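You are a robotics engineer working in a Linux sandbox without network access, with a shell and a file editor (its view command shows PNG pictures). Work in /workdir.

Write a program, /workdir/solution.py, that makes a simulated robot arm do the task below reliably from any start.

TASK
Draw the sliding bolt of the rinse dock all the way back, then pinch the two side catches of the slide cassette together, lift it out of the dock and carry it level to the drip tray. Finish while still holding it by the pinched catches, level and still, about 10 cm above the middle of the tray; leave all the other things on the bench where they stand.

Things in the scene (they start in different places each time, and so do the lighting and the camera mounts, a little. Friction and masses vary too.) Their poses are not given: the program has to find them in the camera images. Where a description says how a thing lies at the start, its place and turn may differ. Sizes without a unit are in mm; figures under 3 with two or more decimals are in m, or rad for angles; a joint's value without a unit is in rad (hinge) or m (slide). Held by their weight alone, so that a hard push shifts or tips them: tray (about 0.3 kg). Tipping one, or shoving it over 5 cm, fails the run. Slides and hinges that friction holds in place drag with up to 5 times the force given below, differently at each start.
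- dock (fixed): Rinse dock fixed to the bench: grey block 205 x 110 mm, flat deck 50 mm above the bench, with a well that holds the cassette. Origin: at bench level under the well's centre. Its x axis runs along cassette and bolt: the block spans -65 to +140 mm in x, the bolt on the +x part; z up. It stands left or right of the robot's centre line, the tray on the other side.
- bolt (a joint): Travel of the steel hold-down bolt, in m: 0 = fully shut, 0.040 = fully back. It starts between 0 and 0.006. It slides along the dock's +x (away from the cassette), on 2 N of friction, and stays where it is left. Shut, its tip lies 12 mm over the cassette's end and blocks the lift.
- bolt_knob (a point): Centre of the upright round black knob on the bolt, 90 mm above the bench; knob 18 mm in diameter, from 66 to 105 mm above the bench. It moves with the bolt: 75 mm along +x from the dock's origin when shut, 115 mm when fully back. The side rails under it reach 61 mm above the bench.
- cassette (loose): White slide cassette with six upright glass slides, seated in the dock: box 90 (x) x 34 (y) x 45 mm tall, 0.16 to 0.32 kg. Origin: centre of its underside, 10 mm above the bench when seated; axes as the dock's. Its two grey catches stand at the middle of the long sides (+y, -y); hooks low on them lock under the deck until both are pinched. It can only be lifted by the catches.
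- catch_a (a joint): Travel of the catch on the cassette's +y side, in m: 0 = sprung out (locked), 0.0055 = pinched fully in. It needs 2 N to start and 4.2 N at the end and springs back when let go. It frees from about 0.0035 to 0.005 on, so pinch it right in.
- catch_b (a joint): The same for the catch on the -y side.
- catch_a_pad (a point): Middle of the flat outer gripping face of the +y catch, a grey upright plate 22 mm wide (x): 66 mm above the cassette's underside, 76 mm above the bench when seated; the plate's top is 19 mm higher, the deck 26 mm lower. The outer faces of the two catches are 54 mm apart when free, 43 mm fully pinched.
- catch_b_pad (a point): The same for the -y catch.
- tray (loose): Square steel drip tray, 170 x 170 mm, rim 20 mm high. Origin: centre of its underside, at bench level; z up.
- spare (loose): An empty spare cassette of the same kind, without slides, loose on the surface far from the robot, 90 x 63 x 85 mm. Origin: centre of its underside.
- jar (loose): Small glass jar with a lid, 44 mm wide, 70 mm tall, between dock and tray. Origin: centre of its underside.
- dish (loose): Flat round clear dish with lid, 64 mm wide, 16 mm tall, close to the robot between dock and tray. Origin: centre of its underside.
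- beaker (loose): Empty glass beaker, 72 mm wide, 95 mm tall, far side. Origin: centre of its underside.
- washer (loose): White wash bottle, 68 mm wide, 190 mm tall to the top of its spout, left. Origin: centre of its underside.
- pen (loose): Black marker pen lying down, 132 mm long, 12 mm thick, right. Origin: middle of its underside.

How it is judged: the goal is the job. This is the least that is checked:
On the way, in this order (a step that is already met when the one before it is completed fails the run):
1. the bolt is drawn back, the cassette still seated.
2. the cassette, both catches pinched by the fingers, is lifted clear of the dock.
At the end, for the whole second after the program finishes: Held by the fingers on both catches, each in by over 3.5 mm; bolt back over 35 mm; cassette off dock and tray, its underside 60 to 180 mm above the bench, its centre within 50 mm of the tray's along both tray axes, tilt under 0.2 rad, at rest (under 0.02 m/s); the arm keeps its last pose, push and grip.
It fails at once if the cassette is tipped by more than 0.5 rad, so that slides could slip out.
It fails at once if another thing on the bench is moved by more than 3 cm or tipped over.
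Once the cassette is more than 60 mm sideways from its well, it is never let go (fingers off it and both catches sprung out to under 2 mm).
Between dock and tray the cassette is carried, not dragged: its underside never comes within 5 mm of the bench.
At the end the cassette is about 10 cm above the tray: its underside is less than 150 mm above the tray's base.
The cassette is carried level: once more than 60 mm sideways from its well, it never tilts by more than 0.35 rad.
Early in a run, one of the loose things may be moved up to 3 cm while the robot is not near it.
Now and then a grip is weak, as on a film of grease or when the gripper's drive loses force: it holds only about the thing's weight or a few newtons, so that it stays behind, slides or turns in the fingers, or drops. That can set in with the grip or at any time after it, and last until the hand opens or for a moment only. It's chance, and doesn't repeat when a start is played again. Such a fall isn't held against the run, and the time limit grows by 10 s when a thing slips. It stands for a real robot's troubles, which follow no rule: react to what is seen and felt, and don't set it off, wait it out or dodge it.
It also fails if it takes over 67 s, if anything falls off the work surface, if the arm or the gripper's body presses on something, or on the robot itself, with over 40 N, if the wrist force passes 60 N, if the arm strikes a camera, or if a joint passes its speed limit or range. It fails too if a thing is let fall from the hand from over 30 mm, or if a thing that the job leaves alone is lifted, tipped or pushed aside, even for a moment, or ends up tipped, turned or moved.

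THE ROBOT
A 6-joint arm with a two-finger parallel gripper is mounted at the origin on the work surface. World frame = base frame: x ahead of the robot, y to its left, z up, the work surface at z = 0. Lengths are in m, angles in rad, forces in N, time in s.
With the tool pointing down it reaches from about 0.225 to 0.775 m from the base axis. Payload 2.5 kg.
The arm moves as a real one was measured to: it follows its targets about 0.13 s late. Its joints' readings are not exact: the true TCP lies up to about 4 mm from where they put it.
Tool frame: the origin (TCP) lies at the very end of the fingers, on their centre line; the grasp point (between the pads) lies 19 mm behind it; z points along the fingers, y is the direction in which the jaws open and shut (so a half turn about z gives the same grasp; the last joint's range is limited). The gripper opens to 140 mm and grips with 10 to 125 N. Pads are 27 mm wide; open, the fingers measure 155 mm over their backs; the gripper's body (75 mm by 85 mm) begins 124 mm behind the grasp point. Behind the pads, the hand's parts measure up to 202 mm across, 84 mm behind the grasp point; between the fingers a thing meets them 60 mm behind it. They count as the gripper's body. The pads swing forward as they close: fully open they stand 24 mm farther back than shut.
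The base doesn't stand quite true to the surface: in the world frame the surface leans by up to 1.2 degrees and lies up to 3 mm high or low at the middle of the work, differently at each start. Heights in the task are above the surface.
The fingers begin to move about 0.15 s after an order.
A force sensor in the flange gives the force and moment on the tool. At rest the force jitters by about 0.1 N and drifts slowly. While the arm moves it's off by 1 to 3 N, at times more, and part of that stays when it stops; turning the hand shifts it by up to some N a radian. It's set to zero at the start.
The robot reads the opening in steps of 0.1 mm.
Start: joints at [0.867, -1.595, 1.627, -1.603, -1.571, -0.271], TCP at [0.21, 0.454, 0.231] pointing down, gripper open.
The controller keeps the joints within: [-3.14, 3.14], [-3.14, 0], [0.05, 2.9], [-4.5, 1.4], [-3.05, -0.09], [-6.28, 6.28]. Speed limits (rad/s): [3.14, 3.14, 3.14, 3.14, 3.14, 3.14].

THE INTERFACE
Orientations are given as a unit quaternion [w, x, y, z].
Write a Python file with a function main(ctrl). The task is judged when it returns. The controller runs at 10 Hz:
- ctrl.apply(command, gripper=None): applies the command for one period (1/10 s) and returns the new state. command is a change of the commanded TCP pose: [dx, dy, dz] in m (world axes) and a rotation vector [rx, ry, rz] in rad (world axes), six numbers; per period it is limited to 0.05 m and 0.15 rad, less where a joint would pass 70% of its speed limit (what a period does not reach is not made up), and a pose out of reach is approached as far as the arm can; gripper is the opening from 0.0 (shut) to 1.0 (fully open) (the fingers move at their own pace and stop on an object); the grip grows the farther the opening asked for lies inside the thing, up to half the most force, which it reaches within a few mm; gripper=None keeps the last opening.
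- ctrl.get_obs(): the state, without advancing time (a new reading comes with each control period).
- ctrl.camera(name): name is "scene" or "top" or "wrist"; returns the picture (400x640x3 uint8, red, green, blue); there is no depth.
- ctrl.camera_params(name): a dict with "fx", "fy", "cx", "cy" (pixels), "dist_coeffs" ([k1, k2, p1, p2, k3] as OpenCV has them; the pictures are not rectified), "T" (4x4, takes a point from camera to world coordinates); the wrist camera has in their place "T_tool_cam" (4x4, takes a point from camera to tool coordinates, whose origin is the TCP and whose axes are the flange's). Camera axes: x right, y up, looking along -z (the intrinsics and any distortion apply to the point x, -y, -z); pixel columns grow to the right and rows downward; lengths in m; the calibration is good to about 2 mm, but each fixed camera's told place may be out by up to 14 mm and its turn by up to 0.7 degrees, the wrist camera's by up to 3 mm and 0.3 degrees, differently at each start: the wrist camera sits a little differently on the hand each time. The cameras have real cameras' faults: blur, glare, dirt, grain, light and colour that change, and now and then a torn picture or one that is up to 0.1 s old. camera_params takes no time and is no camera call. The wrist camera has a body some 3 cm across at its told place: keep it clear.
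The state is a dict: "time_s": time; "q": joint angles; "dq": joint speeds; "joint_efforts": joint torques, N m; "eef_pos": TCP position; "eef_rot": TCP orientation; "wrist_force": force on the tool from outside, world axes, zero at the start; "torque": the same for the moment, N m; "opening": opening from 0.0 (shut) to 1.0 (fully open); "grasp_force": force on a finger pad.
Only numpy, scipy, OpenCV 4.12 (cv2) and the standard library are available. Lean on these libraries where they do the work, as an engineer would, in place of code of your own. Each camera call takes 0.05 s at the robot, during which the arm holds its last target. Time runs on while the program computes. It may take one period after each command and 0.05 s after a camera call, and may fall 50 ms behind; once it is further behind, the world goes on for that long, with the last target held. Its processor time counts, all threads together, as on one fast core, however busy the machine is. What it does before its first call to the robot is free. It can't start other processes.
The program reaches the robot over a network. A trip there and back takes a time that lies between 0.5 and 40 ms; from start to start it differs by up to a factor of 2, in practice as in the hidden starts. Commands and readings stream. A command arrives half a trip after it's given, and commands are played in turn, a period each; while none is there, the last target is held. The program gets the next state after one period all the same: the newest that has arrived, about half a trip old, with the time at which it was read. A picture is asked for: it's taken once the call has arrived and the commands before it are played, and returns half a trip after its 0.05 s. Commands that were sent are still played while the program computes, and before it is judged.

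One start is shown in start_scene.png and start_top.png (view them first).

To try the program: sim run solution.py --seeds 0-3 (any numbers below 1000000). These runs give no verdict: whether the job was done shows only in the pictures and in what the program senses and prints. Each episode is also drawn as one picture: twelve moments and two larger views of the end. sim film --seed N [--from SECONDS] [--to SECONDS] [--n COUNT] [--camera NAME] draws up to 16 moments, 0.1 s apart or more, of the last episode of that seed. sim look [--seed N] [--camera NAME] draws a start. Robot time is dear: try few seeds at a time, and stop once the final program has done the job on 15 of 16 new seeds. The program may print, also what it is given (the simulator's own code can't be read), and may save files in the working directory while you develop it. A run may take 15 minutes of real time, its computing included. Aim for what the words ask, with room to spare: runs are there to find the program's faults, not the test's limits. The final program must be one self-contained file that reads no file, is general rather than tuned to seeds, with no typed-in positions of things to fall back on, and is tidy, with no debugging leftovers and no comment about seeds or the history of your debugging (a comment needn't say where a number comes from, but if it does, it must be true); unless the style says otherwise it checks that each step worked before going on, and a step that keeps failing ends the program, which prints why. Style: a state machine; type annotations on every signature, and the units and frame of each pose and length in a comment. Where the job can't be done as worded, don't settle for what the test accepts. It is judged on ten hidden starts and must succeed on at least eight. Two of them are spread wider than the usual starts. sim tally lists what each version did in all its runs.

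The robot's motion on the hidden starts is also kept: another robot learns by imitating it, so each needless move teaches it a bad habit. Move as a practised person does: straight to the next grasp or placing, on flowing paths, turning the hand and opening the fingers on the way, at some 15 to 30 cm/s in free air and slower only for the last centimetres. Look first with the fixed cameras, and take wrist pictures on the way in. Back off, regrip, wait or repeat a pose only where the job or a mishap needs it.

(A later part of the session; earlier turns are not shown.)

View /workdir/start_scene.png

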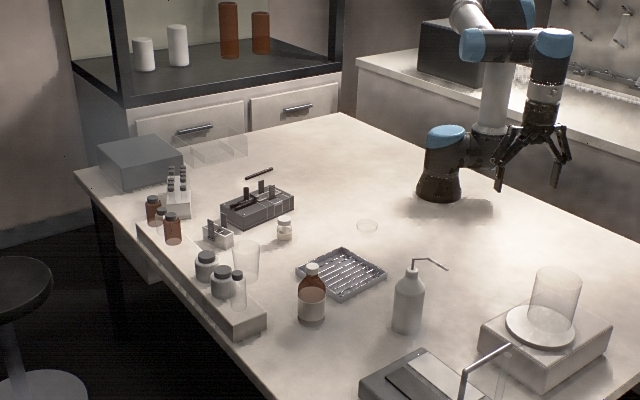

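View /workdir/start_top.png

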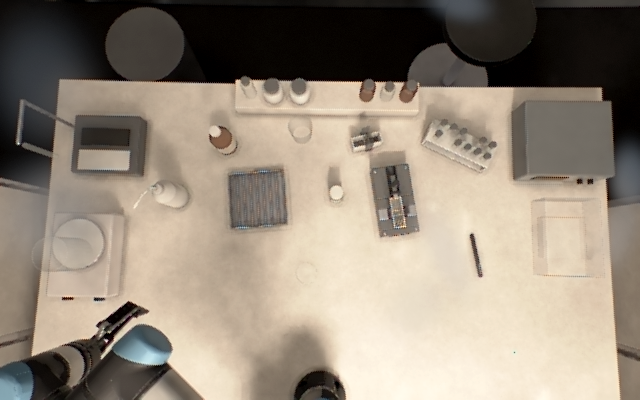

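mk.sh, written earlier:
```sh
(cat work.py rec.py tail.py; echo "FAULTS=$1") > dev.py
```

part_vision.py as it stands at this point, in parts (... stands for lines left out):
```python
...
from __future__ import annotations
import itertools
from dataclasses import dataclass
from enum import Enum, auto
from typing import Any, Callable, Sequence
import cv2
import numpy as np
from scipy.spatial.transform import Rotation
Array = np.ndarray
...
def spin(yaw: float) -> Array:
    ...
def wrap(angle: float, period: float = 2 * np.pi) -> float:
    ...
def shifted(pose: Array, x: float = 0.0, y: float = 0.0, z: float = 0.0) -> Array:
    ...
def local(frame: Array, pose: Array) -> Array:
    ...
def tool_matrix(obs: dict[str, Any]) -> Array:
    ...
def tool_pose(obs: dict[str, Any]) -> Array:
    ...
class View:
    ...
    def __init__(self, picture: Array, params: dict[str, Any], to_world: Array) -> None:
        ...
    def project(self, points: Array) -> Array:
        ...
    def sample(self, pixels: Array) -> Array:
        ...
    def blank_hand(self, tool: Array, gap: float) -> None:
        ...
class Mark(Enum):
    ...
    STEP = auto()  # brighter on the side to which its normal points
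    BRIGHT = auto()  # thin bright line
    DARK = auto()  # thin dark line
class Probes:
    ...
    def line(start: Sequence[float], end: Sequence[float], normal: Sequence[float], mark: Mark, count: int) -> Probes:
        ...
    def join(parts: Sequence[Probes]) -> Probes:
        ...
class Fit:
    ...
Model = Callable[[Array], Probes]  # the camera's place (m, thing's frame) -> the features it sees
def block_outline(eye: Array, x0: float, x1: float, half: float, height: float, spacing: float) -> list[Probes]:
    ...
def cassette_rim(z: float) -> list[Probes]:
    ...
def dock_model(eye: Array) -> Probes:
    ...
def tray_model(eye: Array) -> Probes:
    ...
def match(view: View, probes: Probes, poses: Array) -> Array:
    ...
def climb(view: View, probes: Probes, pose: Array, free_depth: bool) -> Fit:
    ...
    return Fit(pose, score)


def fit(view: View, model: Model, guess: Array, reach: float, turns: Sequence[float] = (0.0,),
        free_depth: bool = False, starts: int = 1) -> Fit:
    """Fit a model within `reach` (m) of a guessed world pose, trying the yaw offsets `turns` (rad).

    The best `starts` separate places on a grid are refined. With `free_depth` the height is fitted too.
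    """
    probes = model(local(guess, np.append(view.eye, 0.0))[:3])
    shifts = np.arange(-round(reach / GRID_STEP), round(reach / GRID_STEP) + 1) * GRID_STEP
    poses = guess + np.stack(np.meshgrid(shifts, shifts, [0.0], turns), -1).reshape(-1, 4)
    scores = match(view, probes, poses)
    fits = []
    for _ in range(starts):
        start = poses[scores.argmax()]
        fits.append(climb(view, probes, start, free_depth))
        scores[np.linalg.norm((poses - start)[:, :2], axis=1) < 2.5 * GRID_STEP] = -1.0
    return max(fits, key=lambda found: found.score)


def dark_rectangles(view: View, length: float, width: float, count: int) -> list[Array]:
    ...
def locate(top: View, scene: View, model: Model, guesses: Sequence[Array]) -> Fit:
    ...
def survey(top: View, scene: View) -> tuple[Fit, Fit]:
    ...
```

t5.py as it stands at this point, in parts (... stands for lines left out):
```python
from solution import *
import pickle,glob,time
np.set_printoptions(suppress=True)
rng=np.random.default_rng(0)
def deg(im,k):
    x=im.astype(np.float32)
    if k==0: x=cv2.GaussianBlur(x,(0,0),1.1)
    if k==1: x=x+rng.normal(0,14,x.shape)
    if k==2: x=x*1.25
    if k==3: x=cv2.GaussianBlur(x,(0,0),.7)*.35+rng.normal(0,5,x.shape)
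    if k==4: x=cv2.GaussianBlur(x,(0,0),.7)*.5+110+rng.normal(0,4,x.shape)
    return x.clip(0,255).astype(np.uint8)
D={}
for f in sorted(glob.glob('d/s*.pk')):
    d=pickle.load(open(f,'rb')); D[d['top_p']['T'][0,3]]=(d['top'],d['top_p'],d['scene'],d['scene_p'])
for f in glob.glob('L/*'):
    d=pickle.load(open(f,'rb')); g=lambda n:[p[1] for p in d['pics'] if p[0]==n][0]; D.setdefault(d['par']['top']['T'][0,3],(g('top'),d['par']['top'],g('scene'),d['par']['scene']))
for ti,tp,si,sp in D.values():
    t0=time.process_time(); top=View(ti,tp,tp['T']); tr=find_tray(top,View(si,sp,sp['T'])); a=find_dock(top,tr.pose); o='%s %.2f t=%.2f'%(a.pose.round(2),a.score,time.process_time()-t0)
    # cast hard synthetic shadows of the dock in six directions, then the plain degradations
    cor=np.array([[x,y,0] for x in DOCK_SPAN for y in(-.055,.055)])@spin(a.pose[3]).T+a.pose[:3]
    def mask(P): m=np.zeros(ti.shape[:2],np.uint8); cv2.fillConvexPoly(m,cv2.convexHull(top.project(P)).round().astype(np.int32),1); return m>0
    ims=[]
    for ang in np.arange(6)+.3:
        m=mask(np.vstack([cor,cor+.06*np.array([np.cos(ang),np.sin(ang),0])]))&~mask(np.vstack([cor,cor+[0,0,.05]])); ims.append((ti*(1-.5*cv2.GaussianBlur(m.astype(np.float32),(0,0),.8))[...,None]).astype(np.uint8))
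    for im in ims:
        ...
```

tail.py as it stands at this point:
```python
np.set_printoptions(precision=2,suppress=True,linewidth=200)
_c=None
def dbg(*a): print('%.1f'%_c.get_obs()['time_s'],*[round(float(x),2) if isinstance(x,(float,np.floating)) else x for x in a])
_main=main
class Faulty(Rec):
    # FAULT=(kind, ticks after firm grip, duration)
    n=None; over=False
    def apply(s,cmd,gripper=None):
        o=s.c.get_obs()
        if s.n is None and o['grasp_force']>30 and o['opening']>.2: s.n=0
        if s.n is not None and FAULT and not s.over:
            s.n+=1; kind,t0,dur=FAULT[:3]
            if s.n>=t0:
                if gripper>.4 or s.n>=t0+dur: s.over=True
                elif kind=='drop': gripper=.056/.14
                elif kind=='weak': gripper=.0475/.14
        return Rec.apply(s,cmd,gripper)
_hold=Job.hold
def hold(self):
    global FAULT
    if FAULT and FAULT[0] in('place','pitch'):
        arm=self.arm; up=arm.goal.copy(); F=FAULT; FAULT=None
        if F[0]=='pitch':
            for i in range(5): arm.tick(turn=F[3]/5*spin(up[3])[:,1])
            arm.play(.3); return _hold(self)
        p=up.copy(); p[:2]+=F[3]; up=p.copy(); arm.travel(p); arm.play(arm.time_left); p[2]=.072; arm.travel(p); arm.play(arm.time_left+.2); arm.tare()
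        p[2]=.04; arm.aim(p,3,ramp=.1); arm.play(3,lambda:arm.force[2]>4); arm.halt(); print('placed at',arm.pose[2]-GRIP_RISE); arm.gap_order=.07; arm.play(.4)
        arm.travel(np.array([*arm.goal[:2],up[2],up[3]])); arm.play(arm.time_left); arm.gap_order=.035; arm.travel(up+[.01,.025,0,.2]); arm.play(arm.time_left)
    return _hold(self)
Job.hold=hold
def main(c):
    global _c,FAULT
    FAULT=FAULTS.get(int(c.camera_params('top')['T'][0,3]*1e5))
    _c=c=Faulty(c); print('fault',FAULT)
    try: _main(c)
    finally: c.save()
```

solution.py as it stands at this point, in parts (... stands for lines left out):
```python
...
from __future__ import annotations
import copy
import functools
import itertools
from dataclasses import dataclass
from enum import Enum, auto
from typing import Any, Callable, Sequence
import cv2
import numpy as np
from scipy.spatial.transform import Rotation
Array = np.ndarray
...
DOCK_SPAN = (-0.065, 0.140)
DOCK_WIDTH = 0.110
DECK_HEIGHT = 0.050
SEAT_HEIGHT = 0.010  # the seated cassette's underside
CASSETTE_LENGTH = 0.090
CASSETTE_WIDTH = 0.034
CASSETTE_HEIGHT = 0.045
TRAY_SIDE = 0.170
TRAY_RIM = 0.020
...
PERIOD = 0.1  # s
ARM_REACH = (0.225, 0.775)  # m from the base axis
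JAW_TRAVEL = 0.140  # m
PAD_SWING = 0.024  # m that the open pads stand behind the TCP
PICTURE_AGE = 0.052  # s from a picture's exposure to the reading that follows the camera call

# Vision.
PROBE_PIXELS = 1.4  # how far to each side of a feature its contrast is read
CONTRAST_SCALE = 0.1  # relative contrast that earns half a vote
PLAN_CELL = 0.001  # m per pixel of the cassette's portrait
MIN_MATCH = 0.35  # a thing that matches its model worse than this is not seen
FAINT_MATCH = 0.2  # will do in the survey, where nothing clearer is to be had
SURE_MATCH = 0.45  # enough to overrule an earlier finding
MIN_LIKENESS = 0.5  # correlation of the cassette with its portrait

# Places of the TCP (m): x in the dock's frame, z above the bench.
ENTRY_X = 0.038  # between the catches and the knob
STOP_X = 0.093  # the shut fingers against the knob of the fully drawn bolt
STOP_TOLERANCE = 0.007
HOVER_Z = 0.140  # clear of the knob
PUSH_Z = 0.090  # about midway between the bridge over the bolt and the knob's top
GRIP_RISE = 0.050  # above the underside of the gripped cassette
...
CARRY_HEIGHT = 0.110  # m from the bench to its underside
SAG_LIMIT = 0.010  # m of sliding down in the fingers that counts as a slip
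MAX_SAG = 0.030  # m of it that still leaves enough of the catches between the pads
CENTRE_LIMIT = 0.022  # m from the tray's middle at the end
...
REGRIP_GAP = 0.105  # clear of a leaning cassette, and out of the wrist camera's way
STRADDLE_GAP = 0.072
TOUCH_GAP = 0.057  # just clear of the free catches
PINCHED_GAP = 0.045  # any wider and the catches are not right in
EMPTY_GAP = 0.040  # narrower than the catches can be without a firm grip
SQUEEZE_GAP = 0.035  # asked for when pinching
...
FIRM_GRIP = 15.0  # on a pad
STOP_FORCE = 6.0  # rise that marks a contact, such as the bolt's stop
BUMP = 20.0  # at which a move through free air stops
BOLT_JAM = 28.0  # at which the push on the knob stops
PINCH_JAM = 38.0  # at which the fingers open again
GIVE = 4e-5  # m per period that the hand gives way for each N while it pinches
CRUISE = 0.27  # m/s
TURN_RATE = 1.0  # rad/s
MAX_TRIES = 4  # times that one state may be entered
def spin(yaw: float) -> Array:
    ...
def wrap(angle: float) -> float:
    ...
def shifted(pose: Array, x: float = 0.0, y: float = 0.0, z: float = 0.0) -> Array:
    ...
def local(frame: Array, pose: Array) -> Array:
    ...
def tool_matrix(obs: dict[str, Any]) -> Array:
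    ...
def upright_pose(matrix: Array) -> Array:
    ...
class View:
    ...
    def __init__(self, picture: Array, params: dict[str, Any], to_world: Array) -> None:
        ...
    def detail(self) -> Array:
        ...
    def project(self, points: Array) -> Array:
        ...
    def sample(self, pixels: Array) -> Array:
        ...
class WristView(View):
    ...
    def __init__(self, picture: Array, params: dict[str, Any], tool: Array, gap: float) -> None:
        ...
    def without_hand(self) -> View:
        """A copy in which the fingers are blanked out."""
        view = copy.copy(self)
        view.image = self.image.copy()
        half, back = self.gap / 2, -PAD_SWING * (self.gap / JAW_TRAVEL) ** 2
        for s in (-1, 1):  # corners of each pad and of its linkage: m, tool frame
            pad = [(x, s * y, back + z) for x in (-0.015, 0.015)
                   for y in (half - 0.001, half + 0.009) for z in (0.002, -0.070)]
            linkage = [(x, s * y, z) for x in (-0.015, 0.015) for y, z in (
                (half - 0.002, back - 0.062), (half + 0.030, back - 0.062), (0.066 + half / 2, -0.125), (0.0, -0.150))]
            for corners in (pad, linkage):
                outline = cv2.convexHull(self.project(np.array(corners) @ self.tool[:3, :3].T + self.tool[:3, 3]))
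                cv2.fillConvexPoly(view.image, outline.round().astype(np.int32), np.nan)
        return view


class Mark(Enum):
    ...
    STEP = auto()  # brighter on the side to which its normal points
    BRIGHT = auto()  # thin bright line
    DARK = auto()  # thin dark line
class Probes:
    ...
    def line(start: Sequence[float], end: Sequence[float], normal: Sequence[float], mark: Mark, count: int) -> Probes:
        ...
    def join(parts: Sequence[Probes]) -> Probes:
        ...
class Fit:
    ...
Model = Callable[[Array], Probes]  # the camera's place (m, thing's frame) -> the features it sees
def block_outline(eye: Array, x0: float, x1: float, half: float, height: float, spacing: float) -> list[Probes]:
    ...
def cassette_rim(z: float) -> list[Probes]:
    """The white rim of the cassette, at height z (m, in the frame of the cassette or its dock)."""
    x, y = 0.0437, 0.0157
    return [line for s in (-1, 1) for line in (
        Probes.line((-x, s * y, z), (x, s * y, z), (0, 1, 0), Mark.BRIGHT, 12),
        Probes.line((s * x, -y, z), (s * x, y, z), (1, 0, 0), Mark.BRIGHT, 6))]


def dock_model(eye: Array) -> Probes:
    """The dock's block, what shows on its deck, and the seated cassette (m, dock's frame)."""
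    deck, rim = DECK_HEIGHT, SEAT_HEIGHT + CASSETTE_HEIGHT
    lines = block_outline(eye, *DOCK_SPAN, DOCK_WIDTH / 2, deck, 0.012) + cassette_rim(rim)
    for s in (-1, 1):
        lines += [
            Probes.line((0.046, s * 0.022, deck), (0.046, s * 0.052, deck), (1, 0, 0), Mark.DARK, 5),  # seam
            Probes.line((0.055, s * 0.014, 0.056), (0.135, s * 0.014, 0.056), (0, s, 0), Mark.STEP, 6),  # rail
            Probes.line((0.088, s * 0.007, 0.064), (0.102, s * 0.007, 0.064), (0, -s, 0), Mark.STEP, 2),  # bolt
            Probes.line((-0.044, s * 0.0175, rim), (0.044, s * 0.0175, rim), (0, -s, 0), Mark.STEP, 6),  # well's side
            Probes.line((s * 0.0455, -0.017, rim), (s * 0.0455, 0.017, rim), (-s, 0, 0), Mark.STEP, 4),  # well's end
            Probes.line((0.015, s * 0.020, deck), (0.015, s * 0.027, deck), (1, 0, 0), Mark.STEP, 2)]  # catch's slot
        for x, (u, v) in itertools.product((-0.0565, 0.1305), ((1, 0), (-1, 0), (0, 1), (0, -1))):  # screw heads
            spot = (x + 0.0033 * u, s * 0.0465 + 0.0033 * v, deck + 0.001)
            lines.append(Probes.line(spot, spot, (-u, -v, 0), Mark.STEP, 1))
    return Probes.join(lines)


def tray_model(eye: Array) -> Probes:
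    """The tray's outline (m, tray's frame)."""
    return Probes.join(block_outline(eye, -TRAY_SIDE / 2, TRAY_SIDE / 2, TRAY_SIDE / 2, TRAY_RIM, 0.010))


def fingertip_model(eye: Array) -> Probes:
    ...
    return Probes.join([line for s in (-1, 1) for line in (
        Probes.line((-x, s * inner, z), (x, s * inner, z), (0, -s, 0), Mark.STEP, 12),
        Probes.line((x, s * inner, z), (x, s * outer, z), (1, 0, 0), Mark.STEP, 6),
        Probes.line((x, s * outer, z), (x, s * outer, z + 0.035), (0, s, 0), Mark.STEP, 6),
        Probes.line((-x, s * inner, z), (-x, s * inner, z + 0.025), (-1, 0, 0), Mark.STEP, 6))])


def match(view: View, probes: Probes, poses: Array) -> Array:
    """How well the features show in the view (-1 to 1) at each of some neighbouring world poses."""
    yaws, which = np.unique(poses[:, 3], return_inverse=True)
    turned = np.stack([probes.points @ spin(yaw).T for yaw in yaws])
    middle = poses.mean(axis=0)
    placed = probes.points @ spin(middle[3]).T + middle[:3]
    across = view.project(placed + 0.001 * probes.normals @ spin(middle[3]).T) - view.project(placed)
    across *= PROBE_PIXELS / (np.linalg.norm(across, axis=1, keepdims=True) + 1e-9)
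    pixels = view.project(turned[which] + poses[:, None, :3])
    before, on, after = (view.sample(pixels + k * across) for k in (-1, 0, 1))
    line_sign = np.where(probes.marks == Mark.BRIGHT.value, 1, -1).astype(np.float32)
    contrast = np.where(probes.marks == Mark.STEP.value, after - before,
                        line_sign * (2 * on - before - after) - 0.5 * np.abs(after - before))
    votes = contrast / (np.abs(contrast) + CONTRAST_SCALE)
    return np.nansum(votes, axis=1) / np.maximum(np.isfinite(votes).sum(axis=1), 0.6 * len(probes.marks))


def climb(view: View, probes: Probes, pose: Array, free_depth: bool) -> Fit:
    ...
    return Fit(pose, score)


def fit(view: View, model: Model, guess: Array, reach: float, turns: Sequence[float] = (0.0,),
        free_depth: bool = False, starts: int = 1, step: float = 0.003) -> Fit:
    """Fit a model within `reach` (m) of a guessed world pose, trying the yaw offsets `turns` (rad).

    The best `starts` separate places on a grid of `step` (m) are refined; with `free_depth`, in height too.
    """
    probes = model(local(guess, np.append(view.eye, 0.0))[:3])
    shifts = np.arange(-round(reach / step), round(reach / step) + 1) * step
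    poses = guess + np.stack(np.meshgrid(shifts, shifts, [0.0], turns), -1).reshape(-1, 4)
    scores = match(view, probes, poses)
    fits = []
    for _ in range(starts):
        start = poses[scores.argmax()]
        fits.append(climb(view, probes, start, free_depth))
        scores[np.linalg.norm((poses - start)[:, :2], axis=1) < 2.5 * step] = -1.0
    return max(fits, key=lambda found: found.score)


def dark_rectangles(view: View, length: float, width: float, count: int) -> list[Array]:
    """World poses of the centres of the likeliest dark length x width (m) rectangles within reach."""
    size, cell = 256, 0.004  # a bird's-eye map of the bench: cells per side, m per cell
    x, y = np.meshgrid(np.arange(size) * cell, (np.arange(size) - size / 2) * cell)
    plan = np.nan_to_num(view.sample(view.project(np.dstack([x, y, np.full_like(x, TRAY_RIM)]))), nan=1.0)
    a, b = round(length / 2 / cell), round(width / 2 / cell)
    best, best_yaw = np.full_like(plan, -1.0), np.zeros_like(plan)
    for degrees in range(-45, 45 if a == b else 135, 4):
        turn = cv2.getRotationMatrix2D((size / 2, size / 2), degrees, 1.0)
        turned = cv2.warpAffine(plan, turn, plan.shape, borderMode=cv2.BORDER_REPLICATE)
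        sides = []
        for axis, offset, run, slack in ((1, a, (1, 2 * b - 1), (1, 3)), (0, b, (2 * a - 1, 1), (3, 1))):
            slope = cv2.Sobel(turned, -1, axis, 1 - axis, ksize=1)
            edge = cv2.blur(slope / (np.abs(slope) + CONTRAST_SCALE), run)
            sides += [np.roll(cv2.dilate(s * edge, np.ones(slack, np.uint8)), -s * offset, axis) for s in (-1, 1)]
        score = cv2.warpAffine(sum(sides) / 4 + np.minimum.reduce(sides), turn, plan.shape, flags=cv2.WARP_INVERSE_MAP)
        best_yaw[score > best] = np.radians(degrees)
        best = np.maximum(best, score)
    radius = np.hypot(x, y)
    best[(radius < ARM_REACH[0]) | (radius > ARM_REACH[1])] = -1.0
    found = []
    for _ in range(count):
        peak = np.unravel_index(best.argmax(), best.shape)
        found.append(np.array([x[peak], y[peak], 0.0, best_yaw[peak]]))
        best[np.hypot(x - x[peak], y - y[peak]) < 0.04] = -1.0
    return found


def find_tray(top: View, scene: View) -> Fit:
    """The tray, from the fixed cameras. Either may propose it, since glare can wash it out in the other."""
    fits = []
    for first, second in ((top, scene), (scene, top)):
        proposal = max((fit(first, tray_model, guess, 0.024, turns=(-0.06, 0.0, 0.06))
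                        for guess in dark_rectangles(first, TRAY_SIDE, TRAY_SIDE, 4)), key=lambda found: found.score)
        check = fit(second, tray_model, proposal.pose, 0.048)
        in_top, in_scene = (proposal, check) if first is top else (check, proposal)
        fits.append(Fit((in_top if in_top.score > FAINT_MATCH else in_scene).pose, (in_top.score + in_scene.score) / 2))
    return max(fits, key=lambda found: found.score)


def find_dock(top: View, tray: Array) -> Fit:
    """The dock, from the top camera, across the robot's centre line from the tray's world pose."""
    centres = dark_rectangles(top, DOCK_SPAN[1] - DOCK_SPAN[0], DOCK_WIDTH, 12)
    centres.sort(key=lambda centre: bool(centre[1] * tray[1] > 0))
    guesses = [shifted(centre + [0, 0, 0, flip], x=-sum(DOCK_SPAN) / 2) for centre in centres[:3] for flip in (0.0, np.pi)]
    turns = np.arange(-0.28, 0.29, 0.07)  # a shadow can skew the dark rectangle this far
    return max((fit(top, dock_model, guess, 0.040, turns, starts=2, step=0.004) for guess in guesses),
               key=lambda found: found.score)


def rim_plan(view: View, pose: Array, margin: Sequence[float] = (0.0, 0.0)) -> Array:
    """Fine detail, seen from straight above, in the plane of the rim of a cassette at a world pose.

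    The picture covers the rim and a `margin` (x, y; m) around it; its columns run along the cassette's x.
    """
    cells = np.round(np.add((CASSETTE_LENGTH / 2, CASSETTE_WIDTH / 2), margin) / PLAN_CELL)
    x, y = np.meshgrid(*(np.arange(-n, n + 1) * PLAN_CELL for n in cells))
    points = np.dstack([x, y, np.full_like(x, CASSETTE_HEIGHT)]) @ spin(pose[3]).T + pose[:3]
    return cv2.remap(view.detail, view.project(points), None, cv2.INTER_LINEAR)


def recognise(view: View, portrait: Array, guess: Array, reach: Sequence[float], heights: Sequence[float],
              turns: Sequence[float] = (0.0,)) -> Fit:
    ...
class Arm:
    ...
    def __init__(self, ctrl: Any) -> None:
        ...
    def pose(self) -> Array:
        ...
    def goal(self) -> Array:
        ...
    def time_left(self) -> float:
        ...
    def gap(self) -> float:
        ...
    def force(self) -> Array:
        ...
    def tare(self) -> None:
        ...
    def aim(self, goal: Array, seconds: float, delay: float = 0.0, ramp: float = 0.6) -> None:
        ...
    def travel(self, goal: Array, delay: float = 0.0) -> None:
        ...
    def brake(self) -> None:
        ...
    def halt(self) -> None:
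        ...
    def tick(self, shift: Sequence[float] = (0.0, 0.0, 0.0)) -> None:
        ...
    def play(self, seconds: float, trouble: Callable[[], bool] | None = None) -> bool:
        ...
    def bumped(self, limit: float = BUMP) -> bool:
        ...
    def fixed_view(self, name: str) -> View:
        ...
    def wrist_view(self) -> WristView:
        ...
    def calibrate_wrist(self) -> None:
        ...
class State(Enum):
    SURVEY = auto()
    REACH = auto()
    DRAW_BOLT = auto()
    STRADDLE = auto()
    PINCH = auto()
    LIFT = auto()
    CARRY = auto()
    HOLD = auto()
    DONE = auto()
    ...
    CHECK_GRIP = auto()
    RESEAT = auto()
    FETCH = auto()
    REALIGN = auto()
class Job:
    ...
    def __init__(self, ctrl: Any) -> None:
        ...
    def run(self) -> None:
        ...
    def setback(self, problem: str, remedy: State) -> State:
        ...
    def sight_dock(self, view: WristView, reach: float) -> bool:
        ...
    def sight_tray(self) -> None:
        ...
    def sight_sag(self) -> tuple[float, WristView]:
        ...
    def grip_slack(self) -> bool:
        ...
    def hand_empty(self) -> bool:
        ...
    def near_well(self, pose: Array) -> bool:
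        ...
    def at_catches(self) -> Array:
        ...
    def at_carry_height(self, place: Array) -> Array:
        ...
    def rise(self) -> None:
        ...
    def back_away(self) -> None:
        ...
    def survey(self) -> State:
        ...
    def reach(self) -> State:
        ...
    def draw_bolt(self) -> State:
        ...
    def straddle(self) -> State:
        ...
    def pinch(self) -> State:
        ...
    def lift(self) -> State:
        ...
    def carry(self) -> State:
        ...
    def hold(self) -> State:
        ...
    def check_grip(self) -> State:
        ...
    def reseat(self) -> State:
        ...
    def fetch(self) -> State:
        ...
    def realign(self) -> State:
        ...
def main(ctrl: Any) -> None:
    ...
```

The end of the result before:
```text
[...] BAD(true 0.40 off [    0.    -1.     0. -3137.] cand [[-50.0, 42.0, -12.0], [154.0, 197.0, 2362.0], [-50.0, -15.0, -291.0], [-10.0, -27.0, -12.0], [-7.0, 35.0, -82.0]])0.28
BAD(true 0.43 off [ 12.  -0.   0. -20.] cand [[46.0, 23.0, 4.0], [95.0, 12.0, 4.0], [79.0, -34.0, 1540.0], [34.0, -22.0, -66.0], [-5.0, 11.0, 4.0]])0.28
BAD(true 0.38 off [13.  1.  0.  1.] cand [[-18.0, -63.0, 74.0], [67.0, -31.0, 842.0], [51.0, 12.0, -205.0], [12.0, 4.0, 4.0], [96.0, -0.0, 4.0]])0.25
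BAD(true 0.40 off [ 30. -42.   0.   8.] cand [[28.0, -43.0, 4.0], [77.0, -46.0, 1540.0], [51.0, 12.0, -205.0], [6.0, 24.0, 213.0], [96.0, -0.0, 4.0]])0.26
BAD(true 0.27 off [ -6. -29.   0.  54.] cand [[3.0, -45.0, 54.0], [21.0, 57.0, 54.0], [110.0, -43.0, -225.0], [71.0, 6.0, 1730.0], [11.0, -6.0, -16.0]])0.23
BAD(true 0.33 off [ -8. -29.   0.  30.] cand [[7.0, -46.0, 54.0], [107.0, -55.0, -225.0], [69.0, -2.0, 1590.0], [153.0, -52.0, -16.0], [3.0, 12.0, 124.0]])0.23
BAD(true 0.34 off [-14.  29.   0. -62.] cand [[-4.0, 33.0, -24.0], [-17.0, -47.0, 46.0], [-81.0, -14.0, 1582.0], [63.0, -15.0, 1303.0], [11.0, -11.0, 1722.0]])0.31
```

```bash
cd /workdir; cp solution.py v10.py; python3 - <<'E'
s=open('solution.py').read()
def rep(a,b):
    global s
    assert a in s,a
    s=s.replace(a,b)
def sub(a,b,new):
    global s
    i=s.index(a); j=s.index(b,i); s=s[:i]+new+s[j:]
rep("def match(",'''def vote(before: Array, on: Array, after: Array, marks: Array | int) -> Array:
    """How much (-1 to 1) the brightness before, on and after a feature looks like its mark."""
    line_sign = np.where(marks == Mark.BRIGHT.value, 1, -1).astype(np.float32)
    contrast = np.where(marks == Mark.STEP.value, after - before,
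                        line_sign * (2 * on - before - after) - 0.5 * np.abs(after - before))
    return contrast / (np.abs(contrast) + CONTRAST_SCALE)


def match(''')
sub("    before, on, after = (view.sample","    return np.nansum","    votes = vote(*(view.sample(pixels + k * across) for k in (-1, 0, 1)), probes.marks)\n")
sub("def dark_rectangles","def find_tray",'''def scan(view: View, model: Model, height: float, yaws: Array, side: float = 0.0) -> list[Array]:
    """The likeliest world poses of a model within the arm's reach, among the given `yaws` (rad).

    The model is slid over a bird's-eye map of the plane `height` (m) above the bench. A `side` that
    is not zero keeps the search to that sign of the world's y.
    """
    size, cell, border = 256, 0.004, 40  # cells per side, m per cell, cells that a model may stick out
    x, y = np.meshgrid(np.arange(size) * cell, (np.arange(size) - size / 2) * cell)
    plan = np.nan_to_num(view.sample(view.project(np.dstack([x, y, np.full_like(x, height)]))), nan=1.0)
    probes = model(np.array([0.0, 0.0, 1.0]))
    kinds = [(int(mark), (-int(normal[1]), -int(normal[0]))) for mark, normal in zip(probes.marks, probes.normals)]
    cells = np.round(probes.points[:, :2] / cell).astype(int) + border
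    best, best_yaw = np.full_like(plan, -np.inf), np.zeros_like(plan)
    for yaw in yaws:
        turn = cv2.getRotationMatrix2D((size / 2, size / 2), float(np.degrees(yaw)), 1.0)
        turned = cv2.warpAffine(plan, turn, plan.shape, borderMode=cv2.BORDER_REPLICATE)
        votes = {(mark, roll): np.pad(vote(np.roll(turned, np.negative(roll), (0, 1)), turned,
                                           np.roll(turned, roll, (0, 1)), mark), border) for mark, roll in set(kinds)}
        score = np.zeros_like(plan)
        for kind, (column, row) in zip(kinds, cells):
            score += votes[kind][row:row + size, column:column + size]
        score = cv2.warpAffine(score, turn, plan.shape, flags=cv2.WARP_INVERSE_MAP | cv2.INTER_NEAREST)
        best_yaw[score > best] = yaw
        best = np.maximum(best, score)
    radius = np.hypot(x, y)
    best[(radius < ARM_REACH[0]) | (radius > ARM_REACH[1]) | (side * y < 0)] = -np.inf
    found = []
    for _ in range(5):
        peak = np.unravel_index(best.argmax(), best.shape)
        found.append(np.array([x[peak], y[peak], 0.0, best_yaw[peak]]))
        best[np.hypot(x - x[peak], y - y[peak]) < 0.02] = -np.inf
    return found


def best_fit(view: View, model: Model, guesses: Sequence[Array]) -> Fit:
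    """The best of the fits near each guessed world pose and near its half turn."""
    return max((fit(view, model, guess + [0, 0, 0, flip], 0.015, turns=(-0.06, 0.0, 0.06))
                for guess in guesses for flip in (0.0, np.pi)), key=lambda found: found.score)


''')
sub("        proposal = max(","        check =","        proposal = best_fit(first, tray_model, scan(first, tray_model, TRAY_RIM, np.radians(np.arange(-45, 45, 5))))\n")
sub("    centres = dark_rect","def rim_plan","    yaws = np.radians(np.arange(-180, 180, 5))\n    return best_fit(top, dock_model, scan(top, dock_model, DECK_HEIGHT, yaws, side=-tray[1]))\n\n\n")
rep("starts: int = 1, step: float = 0.003) -> Fit:","starts: int = 1) -> Fit:")
rep("on a grid of `step` (m) are refined","on a grid are refined")
rep("-round(reach / step), round(reach / step) + 1) * step","-round(reach / GRID_STEP), round(reach / GRID_STEP) + 1) * GRID_STEP"); rep("2.5 * step","2.5 * GRID_STEP")
rep("PLAN_CELL =","GRID_STEP = 0.003  # m between the places that a search tries\nPLAN_CELL =")
open('solution.py','w').write(s)
t=open('t5.py').read()
i=t.index("    for im in ims"); t=t[:i]+'''    for j,im in enumerate(ims+[deg(ti,k) for k in range(5)]):
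        v=View(im,tp,tp['T']); e=tr if j<6 else find_tray(v,View(deg(si,j-6),sp,sp['T']))
        c=find_dock(v,e.pose); o+=' %s%s%.2f'%('' if np.linalg.norm(local(a.pose,c.pose)*[1,1,1,.1])<.012 else 'BAD','' if np.linalg.norm((e.pose-tr.pose)[:2])<.025 else 'TRAY',c.score)
    print(tr.pose.round(2)[:2],round(tr.score,2),o)
'''
open('t5.py','w').write(t)
E
OMP_NUM_THREADS=1 python3 t5.py
```

```text
[ 0.41 -0.18] 0.68 [ 0.5   0.25  0.   -0.4 ] 0.42 t=0.47 BAD0.22 BAD0.20 BAD0.20 0.30 0.37 0.33 0.29 0.40 0.42 0.35 0.23
[0.51 0.18] 0.69 [ 0.47 -0.24  0.    0.07] 0.47 t=0.43 0.30 0.30 0.30 0.45 0.38 0.38 0.34 0.46 0.47 0.39 0.28
[0.36 0.3 ] 0.69 [ 0.56 -0.19  0.    0.36] 0.47 t=0.41 0.41 0.30 0.28 0.28 BAD0.24 0.33 0.32 0.47 0.48 0.38 0.26
[ 0.46 -0.24] 0.77 [ 0.53  0.28  0.   -0.35] 0.51 t=0.42 0.36 0.41 0.38 0.35 0.39 0.35 0.36 0.50 0.52 0.40 0.28
[ 0.49 -0.24] 0.78 [ 0.6   0.21  0.   -0.34] 0.51 t=0.43 0.37 0.38 0.35 0.42 0.46 0.46 0.37 0.49 0.51 0.42 0.30
[0.53 0.16] 0.78 [ 0.56 -0.23  0.   -0.18] 0.55 t=0.43 0.38 0.40 0.36 0.41 0.40 0.40 0.42 0.55 0.56 0.47 0.34
[ 0.56 -0.31] 0.76 [0.5  0.29 0.   0.24] 0.54 t=0.45 0.49 0.41 0.40 0.48 0.34 0.37 0.40 0.54 0.54 0.46 0.30
[0.57 0.21] 0.71 [ 0.45 -0.21  0.   -0.21] 0.57 t=0.44 0.43 0.44 0.40 0.46 0.46 0.49 0.42 0.55 0.57 0.48 0.34
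[ 0.61 -0.29] 0.74 [ 0.6  0.1  0.  -0.1] 0.56 t=0.46 0.40 0.45 0.39 0.37 0.38 0.41 0.39 0.53 0.56 0.47 0.33
[ 0.41 -0.2 ] 0.54 [ 0.33  0.28  0.   -0.37] 0.46 t=0.45 0.27 0.33 0.28 0.28 0.33 0.26 0.29 0.45 0.37 0.36 0.27
[0.46 0.25] 0.59 [ 0.56 -0.08  0.    0.21] 0.44 t=0.44 0.28 0.27 0.23 0.33 0.29 0.33 0.32 0.41 0.32 0.38 0.27
[ 0.55 -0.21] 0.74 [ 0.61  0.24  0.   -0.29] 0.51 t=0.43 BAD0.19 0.39 BAD0.21 0.34 0.36 0.37 0.36 0.51 0.51 0.44 0.29
[0.61 0.22] 0.65 [ 0.41 -0.11  0.    0.01] 0.50 t=0.44 0.38 0.41 0.41 0.45 BAD0.31 BAD0.31 0.33 0.48 0.50 0.42 0.28
[0.38 0.28] 0.74 [ 0.41 -0.2   0.   -0.13] 0.50 t=0.46 0.43 0.45 0.38 0.36 BAD0.23 BAD0.25 0.35 0.50 0.46 0.44 0.31
[0.6  0.32] 0.73 [ 0.34 -0.33  0.    0.26] 0.58 t=0.45 0.53 0.42 0.43 0.51 0.47 0.48 0.44 0.60 0.58 0.51 0.33
[ 0.58 -0.32] 0.78 [0.41 0.2  0.   0.12] 0.56 t=0.46 0.51 0.43 0.41 0.49 0.35 0.38 0.41 0.55 0.56 0.46 0.31
[ 0.45 -0.18] 0.74 [ 0.44  0.29  0.   -0.38] 0.43 t=0.45 BAD0.23 0.33 0.32 0.38 0.38 0.34 0.31 0.43 0.44 0.38 0.26
```

```bash
cd /workdir; sed 's/ims+\[deg(ti,k) for k in range(5)\]/ims+[deg(ti,0),deg(ti,4)]/; s/e=tr if j<6 else/e=tr if 1 else/' t5.py > t5b.py
mk(){ python3 - "$@" <<'E'
import sys
s=open('solution.py').read(); n=sys.argv[1]
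if 'r' in n: s=s.replace("flip], 0.015","flip], 0.027")
if 'd' in n: s=s.replace("np.pad(vote(np.roll(turned, np.negative(roll), (0, 1)), turned,","np.pad(cv2.dilate(vote(np.roll(turned, np.negative(roll), (0, 1)), turned,").replace("(0, 1)), mark), border)","(0, 1)), mark),np.ones((1+2*abs(roll[0]),1+2*abs(roll[1])),np.uint8)), border)")
if 'c' in n: s=s.replace("256, 0.004, 40","300, 0.003, 50").replace("180, 180, 5","180, 180, 4")
if 'i' in n: s=s.replace("    kinds = [","    if model is dock_model:\n        k=(abs(probes.points[:,1])<.054)&(probes.points[:,0]<.139)&(probes.points[:,0]>-.064); probes=Probes(probes.points[k],probes.normals[k],probes.marks[k])\n    kinds = [")
open(f'var_{n}.py','w').write(s); open(f'tt_{n}.py','w').write(open('t5b.py').read().replace('from solution',f'from var_{n}'))
E
echo $1 $(OMP_NUM_THREADS=1 python3 tt_$1.py | tee o_$1.txt | grep -o BAD | wc -l) $(head -2 o_$1.txt | tail -1| grep -o 't=....'); }
for n in r i ci di; do mk $n & done; wait; for n in d c ri cdi; do mk $n & done; wait
```

```text
i 8 t=0.41
di 0 t=0.41
r 6 t=0.57
ci 0 t=0.62
d 3 t=0.50
ri 8 t=0.55
cdi 0 t=0.67
c 1 t=0.67
```

```bash
cd /workdir; python3 - <<'E'
s=open('solution.py').read()
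def rep(a,b):
    global s
    assert a in s,a
    s=s.replace(a,b)
def sub(a,b,new):
    global s
    i=s.index(a); j=s.index(b,i); s=s[:i]+new+s[j:]
sub("def dock_model","    for s in (-1, 1):\n        lines += [",'''def deck_model(eye: Array) -> Probes:
    """What shows on the dock's deck, with the seated cassette (m, dock's frame)."""
    deck, rim = DECK_HEIGHT, SEAT_HEIGHT + CASSETTE_HEIGHT
    lines = cassette_rim(rim)
''')
rep("def tray_model",'''def dock_model(eye: Array) -> Probes:
    """The dock's outline and its deck (m, dock's frame)."""
    return Probes.join([*block_outline(eye, *DOCK_SPAN, DOCK_WIDTH / 2, DECK_HEIGHT, 0.012), deck_model(eye)])


def tray_model''')
rep('at height z (m, in the frame of the cassette or its dock)',"at height z (m, dock's frame)")
sub("        votes = {(mark","        score = np.zeros_like",'''        votes = {}
        for mark, roll in set(kinds):
            exact = vote(np.roll(turned, np.negative(roll), (0, 1)), turned, np.roll(turned, roll, (0, 1)), mark)
            slack = np.ones(1 + 2 * np.abs(roll), np.uint8)  # a cell to either side of the feature
            votes[mark, roll] = np.pad(cv2.dilate(exact, slack), border)
''')
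rep('''    kinds = [''','''    # Each probe's mark, and the roll (rows, columns) that fetches the cell to which its normal points.
    kinds = [''')
rep("    yaws = np.radians(np.arange(-180, 180, 5))\n    return best_fit(top, dock_model, scan(top, dock_model, DECK_HEIGHT, yaws, side=-tray[1]))",
"    yaws = np.radians(np.arange(-180, 180, 5))\n    guesses = scan(top, deck_model, DECK_HEIGHT, yaws, side=-tray[1])  # shadows mimic the outline, but not the deck\n    return best_fit(top, dock_model, guesses)")
open('solution.py','w').write(s)
E
OMP_NUM_THREADS=1 python3 t5.py | cut -c1-150
python3 - <<'E'
t=open('/workdir/tail.py').read(); a=t.index("_hold=Job"); b=t.index("def main(c)"); open('/workdir/tail3.py','w').write(t[:a]+t[b:])
E
(cat solution.py rec.py tail3.py; echo "FAULTS={38055:('weak',22,999),40790:('drop',6,4)}") > dev.py; sim run dev.py --seeds 112-112; sim run dev.py --seeds 5-5
```

```text
[ 0.41 -0.18] 0.68 [ 0.5   0.25  0.   -0.4 ] 0.42 t=0.42 0.25 0.26 0.24 0.31 0.37 0.33 0.29 0.40 0.42 0.35 0.23
[0.51 0.18] 0.69 [ 0.47 -0.24  0.    0.07] 0.47 t=0.42 0.29 0.30 0.30 0.45 0.39 0.35 0.34 0.46 0.47 0.39 0.28
[0.36 0.3 ] 0.69 [ 0.56 -0.19  0.    0.36] 0.47 t=0.41 0.41 0.30 0.28 0.28 0.29 0.33 0.32 0.47 0.48 0.38 0.26
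[ 0.46 -0.24] 0.77 [ 0.53  0.28  0.   -0.35] 0.51 t=0.45 0.36 0.41 0.38 0.35 0.39 0.35 0.36 0.50 0.52 0.40 0.28
[ 0.49 -0.24] 0.78 [ 0.6   0.21  0.   -0.34] 0.51 t=0.42 0.37 0.38 0.35 0.42 0.46 0.46 0.38 0.49 0.51 0.42 0.30
[0.53 0.16] 0.78 [ 0.56 -0.23  0.   -0.18] 0.55 t=0.42 0.38 0.40 0.36 0.41 0.40 0.40 0.42 0.55 0.55 0.47 0.34
[ 0.56 -0.31] 0.76 [0.5  0.29 0.   0.23] 0.54 t=0.44 0.49 0.42 0.43 0.48 0.33 0.37 0.40 0.55 0.54 0.46 0.29
[0.57 0.21] 0.71 [ 0.45 -0.21  0.   -0.21] 0.57 t=0.45 0.43 0.44 0.40 0.46 0.46 0.49 0.42 0.55 0.57 0.48 0.34
[ 0.61 -0.29] 0.74 [ 0.6  0.1  0.  -0.1] 0.56 t=0.47 0.40 0.45 0.39 0.38 0.38 0.41 0.39 0.53 0.56 0.47 0.33
[ 0.41 -0.2 ] 0.54 [ 0.33  0.28  0.   -0.37] 0.46 t=0.46 0.27 0.32 0.28 0.28 0.33 0.26 0.29 0.45 0.37 0.36 0.27
[0.46 0.25] 0.59 [ 0.56 -0.08  0.    0.21] 0.44 t=0.43 0.28 0.27 0.23 0.27 0.30 0.33 0.32 0.41 0.32 0.38 0.27
[ 0.55 -0.21] 0.74 [ 0.61  0.24  0.   -0.29] 0.51 t=0.43 0.34 0.39 0.34 0.34 0.36 0.37 0.37 0.51 0.51 0.44 0.29
[0.61 0.22] 0.65 [ 0.41 -0.11  0.    0.01] 0.50 t=0.41 0.38 0.41 0.41 0.45 0.34 0.33 0.33 0.48 0.50 0.42 0.28
[0.38 0.28] 0.74 [ 0.41 -0.2   0.   -0.13] 0.50 t=0.44 0.43 0.45 0.38 0.36 0.32 0.35 0.35 0.50 0.46 0.44 0.31
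[0.6  0.32] 0.73 [ 0.34 -0.33  0.    0.26] 0.58 t=0.46 0.53 0.42 0.43 0.51 0.47 0.48 0.44 0.59 0.58 0.51 0.33
[ 0.58 -0.32] 0.78 [0.41 0.2  0.   0.12] 0.56 t=0.48 0.51 0.43 0.41 0.49 0.35 0.38 0.41 0.55 0.56 0.46 0.31
[ 0.45 -0.18] 0.74 [ 0.44  0.29  0.   -0.38] 0.44 t=0.49 0.29 0.33 0.32 0.38 0.38 0.34 0.31 0.43 0.44 0.38 0.26
seed 112: ran (22.62 s, 0.79 s of it while the program computed)
  peaks (forces smoothed over 0.04 s; joint_speed as a share of its limit): {'wrist_N': 18.71, 'joint_speed': 0.2}
  printed:
    fault ('weak', 22, 999)
    9.7 s: the grip went slack on the way; next: CHECK_GRIP.
    10.5 s: the grip does not hold; next: RESEAT.
    21.3 s: done; holding the cassette 6 mm from the tray's middle, jaws at 36.6 mm and 42 N.
    saved L/141_38055.pk
seed 112 drawn, picture: /workdir/pics/film_76_112.png
1 run
seed 5: ran (19.9 s, 0.78 s of it while the program computed)
  peaks (forces smoothed over 0.04 s; joint_speed as a share of its limit): {'wrist_N': 26.15, 'joint_speed': 0.22}
  printed:
    fault ('drop', 6, 4)
    9.6 s: the grip went slack in the lift; next: CHECK_GRIP.
    10.1 s: the cassette has left the hand; next: FETCH.
    18.6 s: done; holding the cassette 6 mm from the tray's middle, jaws at 36.6 mm and 43 N.
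    saved L/142_40790.pk
seed 5 drawn, picture: /workdir/pics/film_77_5.png
1 run
```

```bash
cd /workdir; sed -i 's/^MIN_MATCH = 0.35 /MIN_MATCH = 0.32 /' solution.py; python3 - <<'E'
import ast,re
s=open('solution.py').read(); t=ast.parse(s)
for n in ast.walk(t):
    if isinstance(n,ast.FunctionDef):
        if n.returns is None or any(a.annotation is None and a.arg!='self' for a in n.args.args): print('unannotated',n.name)
        if len(re.findall(r'\b'+n.name+r'\b',s))<2 and n.name.upper() not in s: print('unused',n.name)
for c in re.findall(r'^([A-Z_]+) =',s,re.M):
    if s.count(c)<2: print('unused',c)
print(max(map(len,s.splitlines())),len(s.splitlines()),re.findall('seed|dbg|DBG',s))
E
sim run solution.py --seeds 200-207 | grep -v 'drawn\|printed'
```

```text
unused main
125 867 []
seed 200: ran (12.41 s, 0.57 s of it while the program computed)
  peaks (forces smoothed over 0.04 s; joint_speed as a share of its limit): {'wrist_N': 30.47, 'joint_speed': 0.17}
    11.1 s: done; holding the cassette 3 mm from the tray's middle, jaws at 36.5 mm and 41 N.
seed 201: ran (12.37 s, 0.68 s of it while the program computed)
  peaks (forces smoothed over 0.04 s; joint_speed as a share of its limit): {'wrist_N': 16.63, 'joint_speed': 0.18}
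    11.1 s: done; holding the cassette 14 mm from the tray's middle, jaws at 36.6 mm and 42 N.
seed 202: ran (12.35 s, 0.66 s of it while the program computed)
  peaks (forces smoothed over 0.04 s; joint_speed as a share of its limit): {'wrist_N': 21.23, 'joint_speed': 0.2}
    11.0 s: done; holding the cassette 9 mm from the tray's middle, jaws at 36.6 mm and 43 N.
seed 203: ran (11.88 s, 0.61 s of it while the program computed)
  peaks (forces smoothed over 0.04 s; joint_speed as a share of its limit): {'wrist_N': 27.79, 'joint_speed': 0.18}
    10.6 s: done; holding the cassette 8 mm from the tray's middle, jaws at 36.5 mm and 41 N.
seed 204: ran (12.87 s, 0.55 s of it while the program computed)
  peaks (forces smoothed over 0.04 s; joint_speed as a share of its limit): {'wrist_N': 26.77, 'joint_speed': 0.2}
    11.5 s: done; holding the cassette 9 mm from the tray's middle, jaws at 36.6 mm and 42 N.
seed 205: ran (12.59 s, 0.68 s of it while the program computed)
  peaks (forces smoothed over 0.04 s; joint_speed as a share of its limit): {'wrist_N': 26.08, 'joint_speed': 0.18}
    11.3 s: done; holding the cassette 6 mm from the tray's middle, jaws at 36.6 mm and 42 N.
seed 206: ran (12.64 s, 0.47 s of it while the program computed)
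  peaks (forces smoothed over 0.04 s; joint_speed as a share of its limit): {'wrist_N': 30.1, 'joint_speed': 0.18}
    11.3 s: done; holding the cassette 13 mm from the tray's middle, jaws at 36.6 mm and 42 N.
seed 207: ran (12.52 s, 0.57 s of it while the program computed)
  peaks (forces smoothed over 0.04 s; joint_speed as a share of its limit): {'wrist_N': 25.94, 'joint_speed': 0.19}
    11.2 s: done; holding the cassette 4 mm from the tray's middle, jaws at 36.6 mm and 42 N.
8 run
```

```bash
cd /workdir; sim run solution.py --seeds 208-215 | grep -v 'drawn\|printed'; sim tally; python3 - <<'E'
import cv2,glob,numpy as np
ims=[cv2.imread(glob.glob(f'pics/film_*_{s}.png')[-1]) for s in range(200,216)]
t=[np.hstack([i[715:1035,160:460],cv2.resize(i[450:675,900:1140],(341,320))]) for i in ims]
t=[cv2.resize(x,None,fx=.8,fy=.8,interpolation=cv2.INTER_AREA) for x in t]
cv2.imwrite('a.png',np.vstack([np.hstack(t[i:i+4]) for i in range(0,16,4)]))
E
```

View /workdir/a.png

```text
seed 208: ran (12.37 s, 0.57 s of it while the program computed)
  peaks (forces smoothed over 0.04 s; joint_speed as a share of its limit): {'wrist_N': 21.42, 'joint_speed': 0.2}
    11.1 s: done; holding the cassette 9 mm from the tray's middle, jaws at 36.5 mm and 41 N.
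seed 209: ran (13.33 s, 0.53 s of it while the program computed)
  peaks (forces smoothed over 0.04 s; joint_speed as a share of its limit): {'wrist_N': 21.57, 'joint_speed': 0.21}
    12.0 s: done; holding the cassette 5 mm from the tray's middle, jaws at 36.6 mm and 42 N.
seed 210: ran (13.79 s, 0.53 s of it while the program computed)
  peaks (forces smoothed over 0.04 s; joint_speed as a share of its limit): {'wrist_N': 23.68, 'joint_speed': 0.28}
    12.5 s: done; holding the cassette 9 mm from the tray's middle, jaws at 36.5 mm and 41 N.
seed 211: ran (11.77 s, 0.58 s of it while the program computed)
  peaks (forces smoothed over 0.04 s; joint_speed as a share of its limit): {'wrist_N': 29.36, 'joint_speed': 0.18}
    10.4 s: done; holding the cassette 4 mm from the tray's middle, jaws at 36.6 mm and 42 N.
seed 212: ran (14.12 s, 0.71 s of it while the program computed)
  peaks (forces smoothed over 0.04 s; joint_speed as a share of its limit): {'wrist_N': 22.92, 'joint_speed': 0.26}
    12.8 s: done; holding the cassette 8 mm from the tray's middle, jaws at 36.5 mm and 41 N.
seed 213: ran (13.21 s, 0.64 s of it while the program computed)
  peaks (forces smoothed over 0.04 s; joint_speed as a share of its limit): {'wrist_N': 17.25, 'joint_speed': 0.21}
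    11.9 s: done; holding the cassette 7 mm from the tray's middle, jaws at 36.6 mm and 42 N.
seed 214: ran (12.13 s, 0.62 s of it while the program computed)
  peaks (forces smoothed over 0.04 s; joint_speed as a share of its limit): {'wrist_N': 26.54, 'joint_speed': 0.18}
    10.8 s: done; holding the cassette 3 mm from the tray's middle, jaws at 36.6 mm and 42 N.
seed 215: ran (12.28 s, 0.57 s of it while the program computed)
  peaks (forces smoothed over 0.04 s; joint_speed as a share of its limit): {'wrist_N': 19.85, 'joint_speed': 0.19}
    11.0 s: done; holding the cassette 4 mm from the tray's middle, jaws at 36.6 mm and 42 N.
8 run
versions 1-3: 20 runs
version 4, dev.py: 4 runs, on seeds 2-5; peak wrist force 34 N, highest fall 0 mm, largest shift of a thing to be left alone 0 mm
version 5, dev.py: 4 runs, on seeds 0-3; peak wrist force 40 N, highest fall 74 mm, largest shift of a thing to be left alone 2 mm
version 6, dev.py: 4 runs, on seeds 0-3; peak wrist force 62 N, highest fall 86 mm, largest shift of a thing to be left alone 0 mm
version 7, dev.py: 6 runs, on seeds 0-5; peak wrist force 61 N, highest fall 0 mm, largest shift of a thing to be left alone 0 mm
version 8, dev.py: 4 runs, on seeds 2-5; peak wrist force 46 N, highest fall 2 mm, largest shift of a thing to be left alone 0 mm
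version 9, dev.py: 6 runs, on seeds 6-11; peak wrist force 31 N, highest fall 0 mm, largest shift of a thing to be left alone 0 mm
version 10, solution.py: 16 runs, on seeds 100-115; peak wrist force 62 N, highest fall 0 mm, largest shift of a thing to be left alone 0 mm
version 11, dev.py: 4 runs, on seeds 109-111,115; peak wrist force 62 N, highest fall 0 mm, largest shift of a thing to be left alone 0 mm
version 12, probe4.py: 3 runs, on seeds 109-110,115; peak wrist force 63 N, highest fall 0 mm, largest shift of a thing to be left alone 0 mm
version 13, dev.py: 4 runs, on seeds 109,111-112,115; peak wrist force 32 N, highest fall 0 mm, largest shift of a thing to be left alone 0 mm
version 14, dev.py: 2 runs, on seeds 5,112; peak wrist force 26 N, highest fall 3 mm, largest shift of a thing to be left alone 0 mm
version 15, solution.py as it stands: 16 runs, on seeds 200-215; peak wrist force 30 N, highest fall 0 mm, largest shift of a thing to be left alone 0 mm
```

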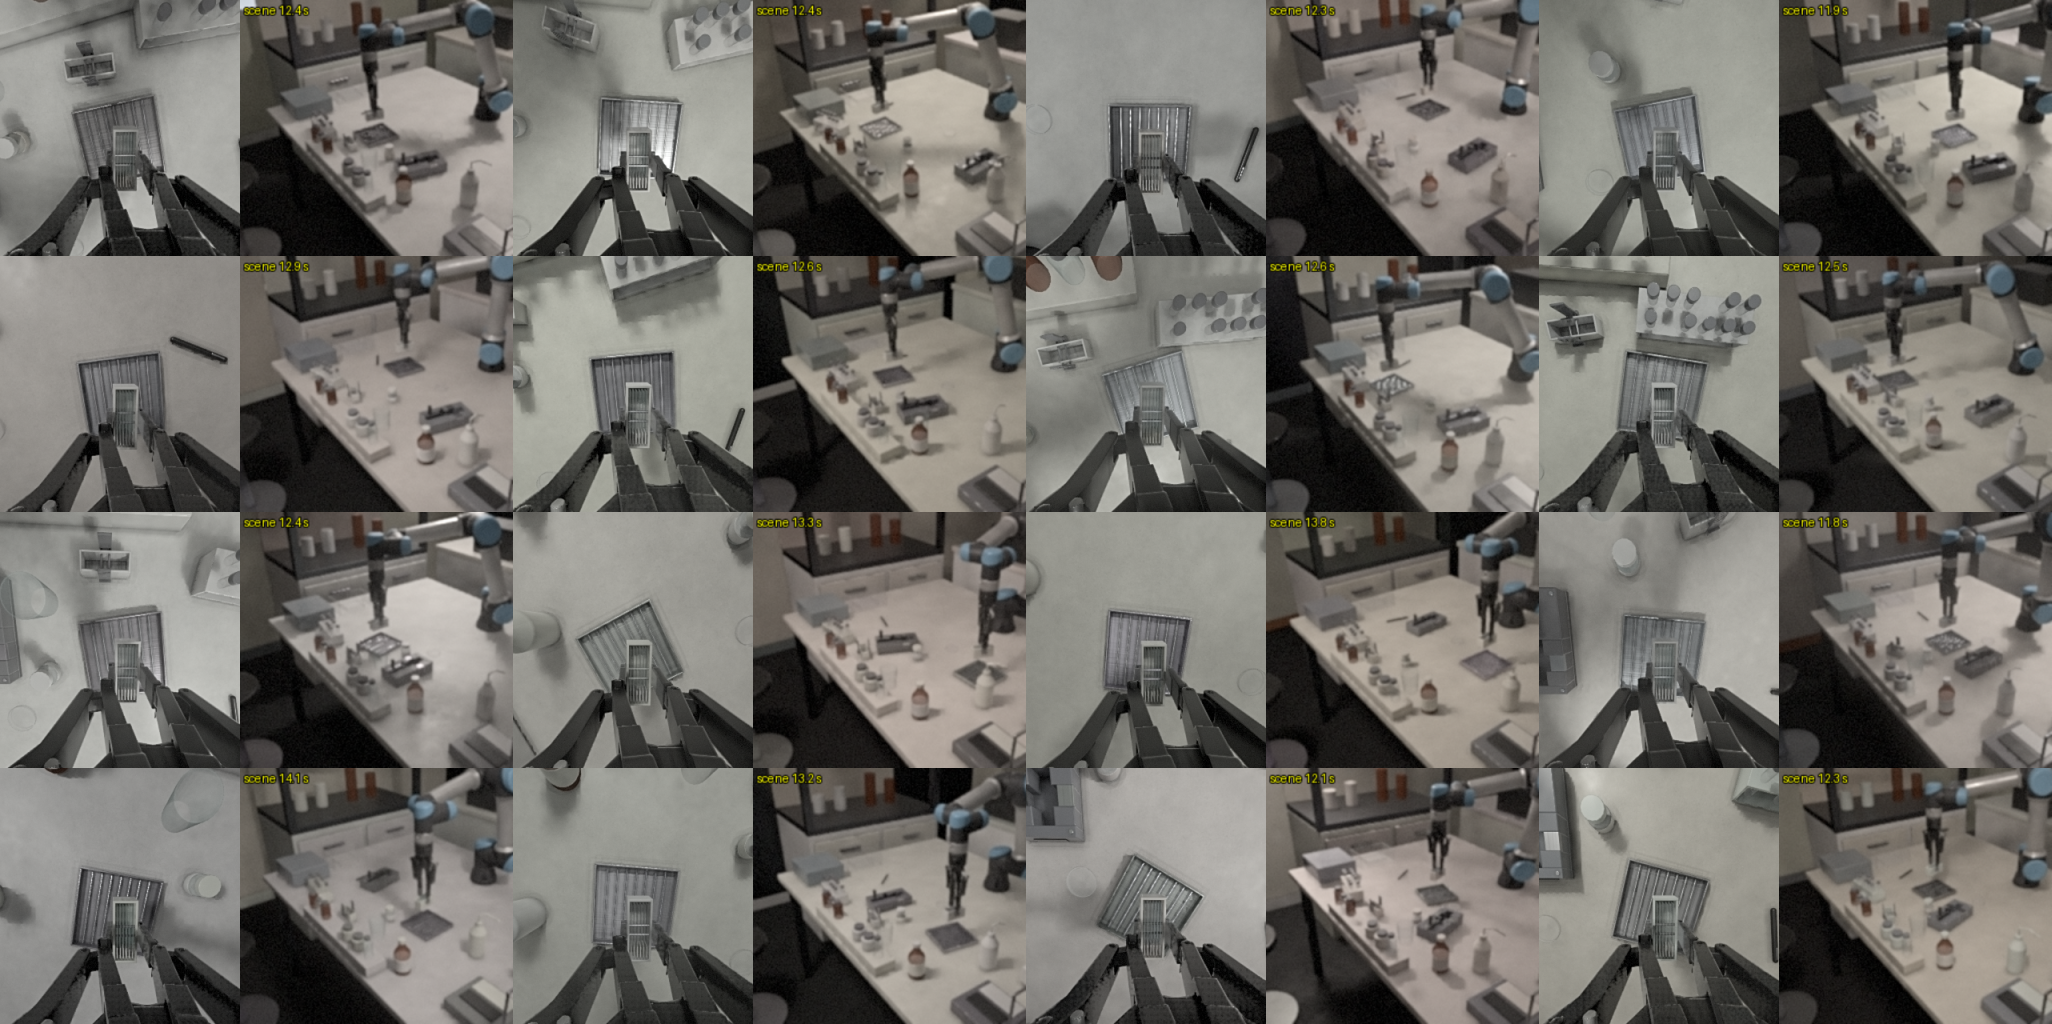

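```bash
cd /workdir; rm -rf d w L __pycache__ a.png b.png o_*.txt mk.sh var_*.py tt_*.py t[0-9]*.py tail*.py probe*.py dev.py work.py rec.py v.py v10.py m.py vis0.py part_vision.py; ls; sim tally | tail -1
```

```text
pics
solution.py
start_scene.png
start_top.png
version 15, solution.py as it stands: 16 runs, on seeds 200-215; peak wrist force 30 N, highest fall 0 mm, largest shift of a thing to be left alone 0 mm
```

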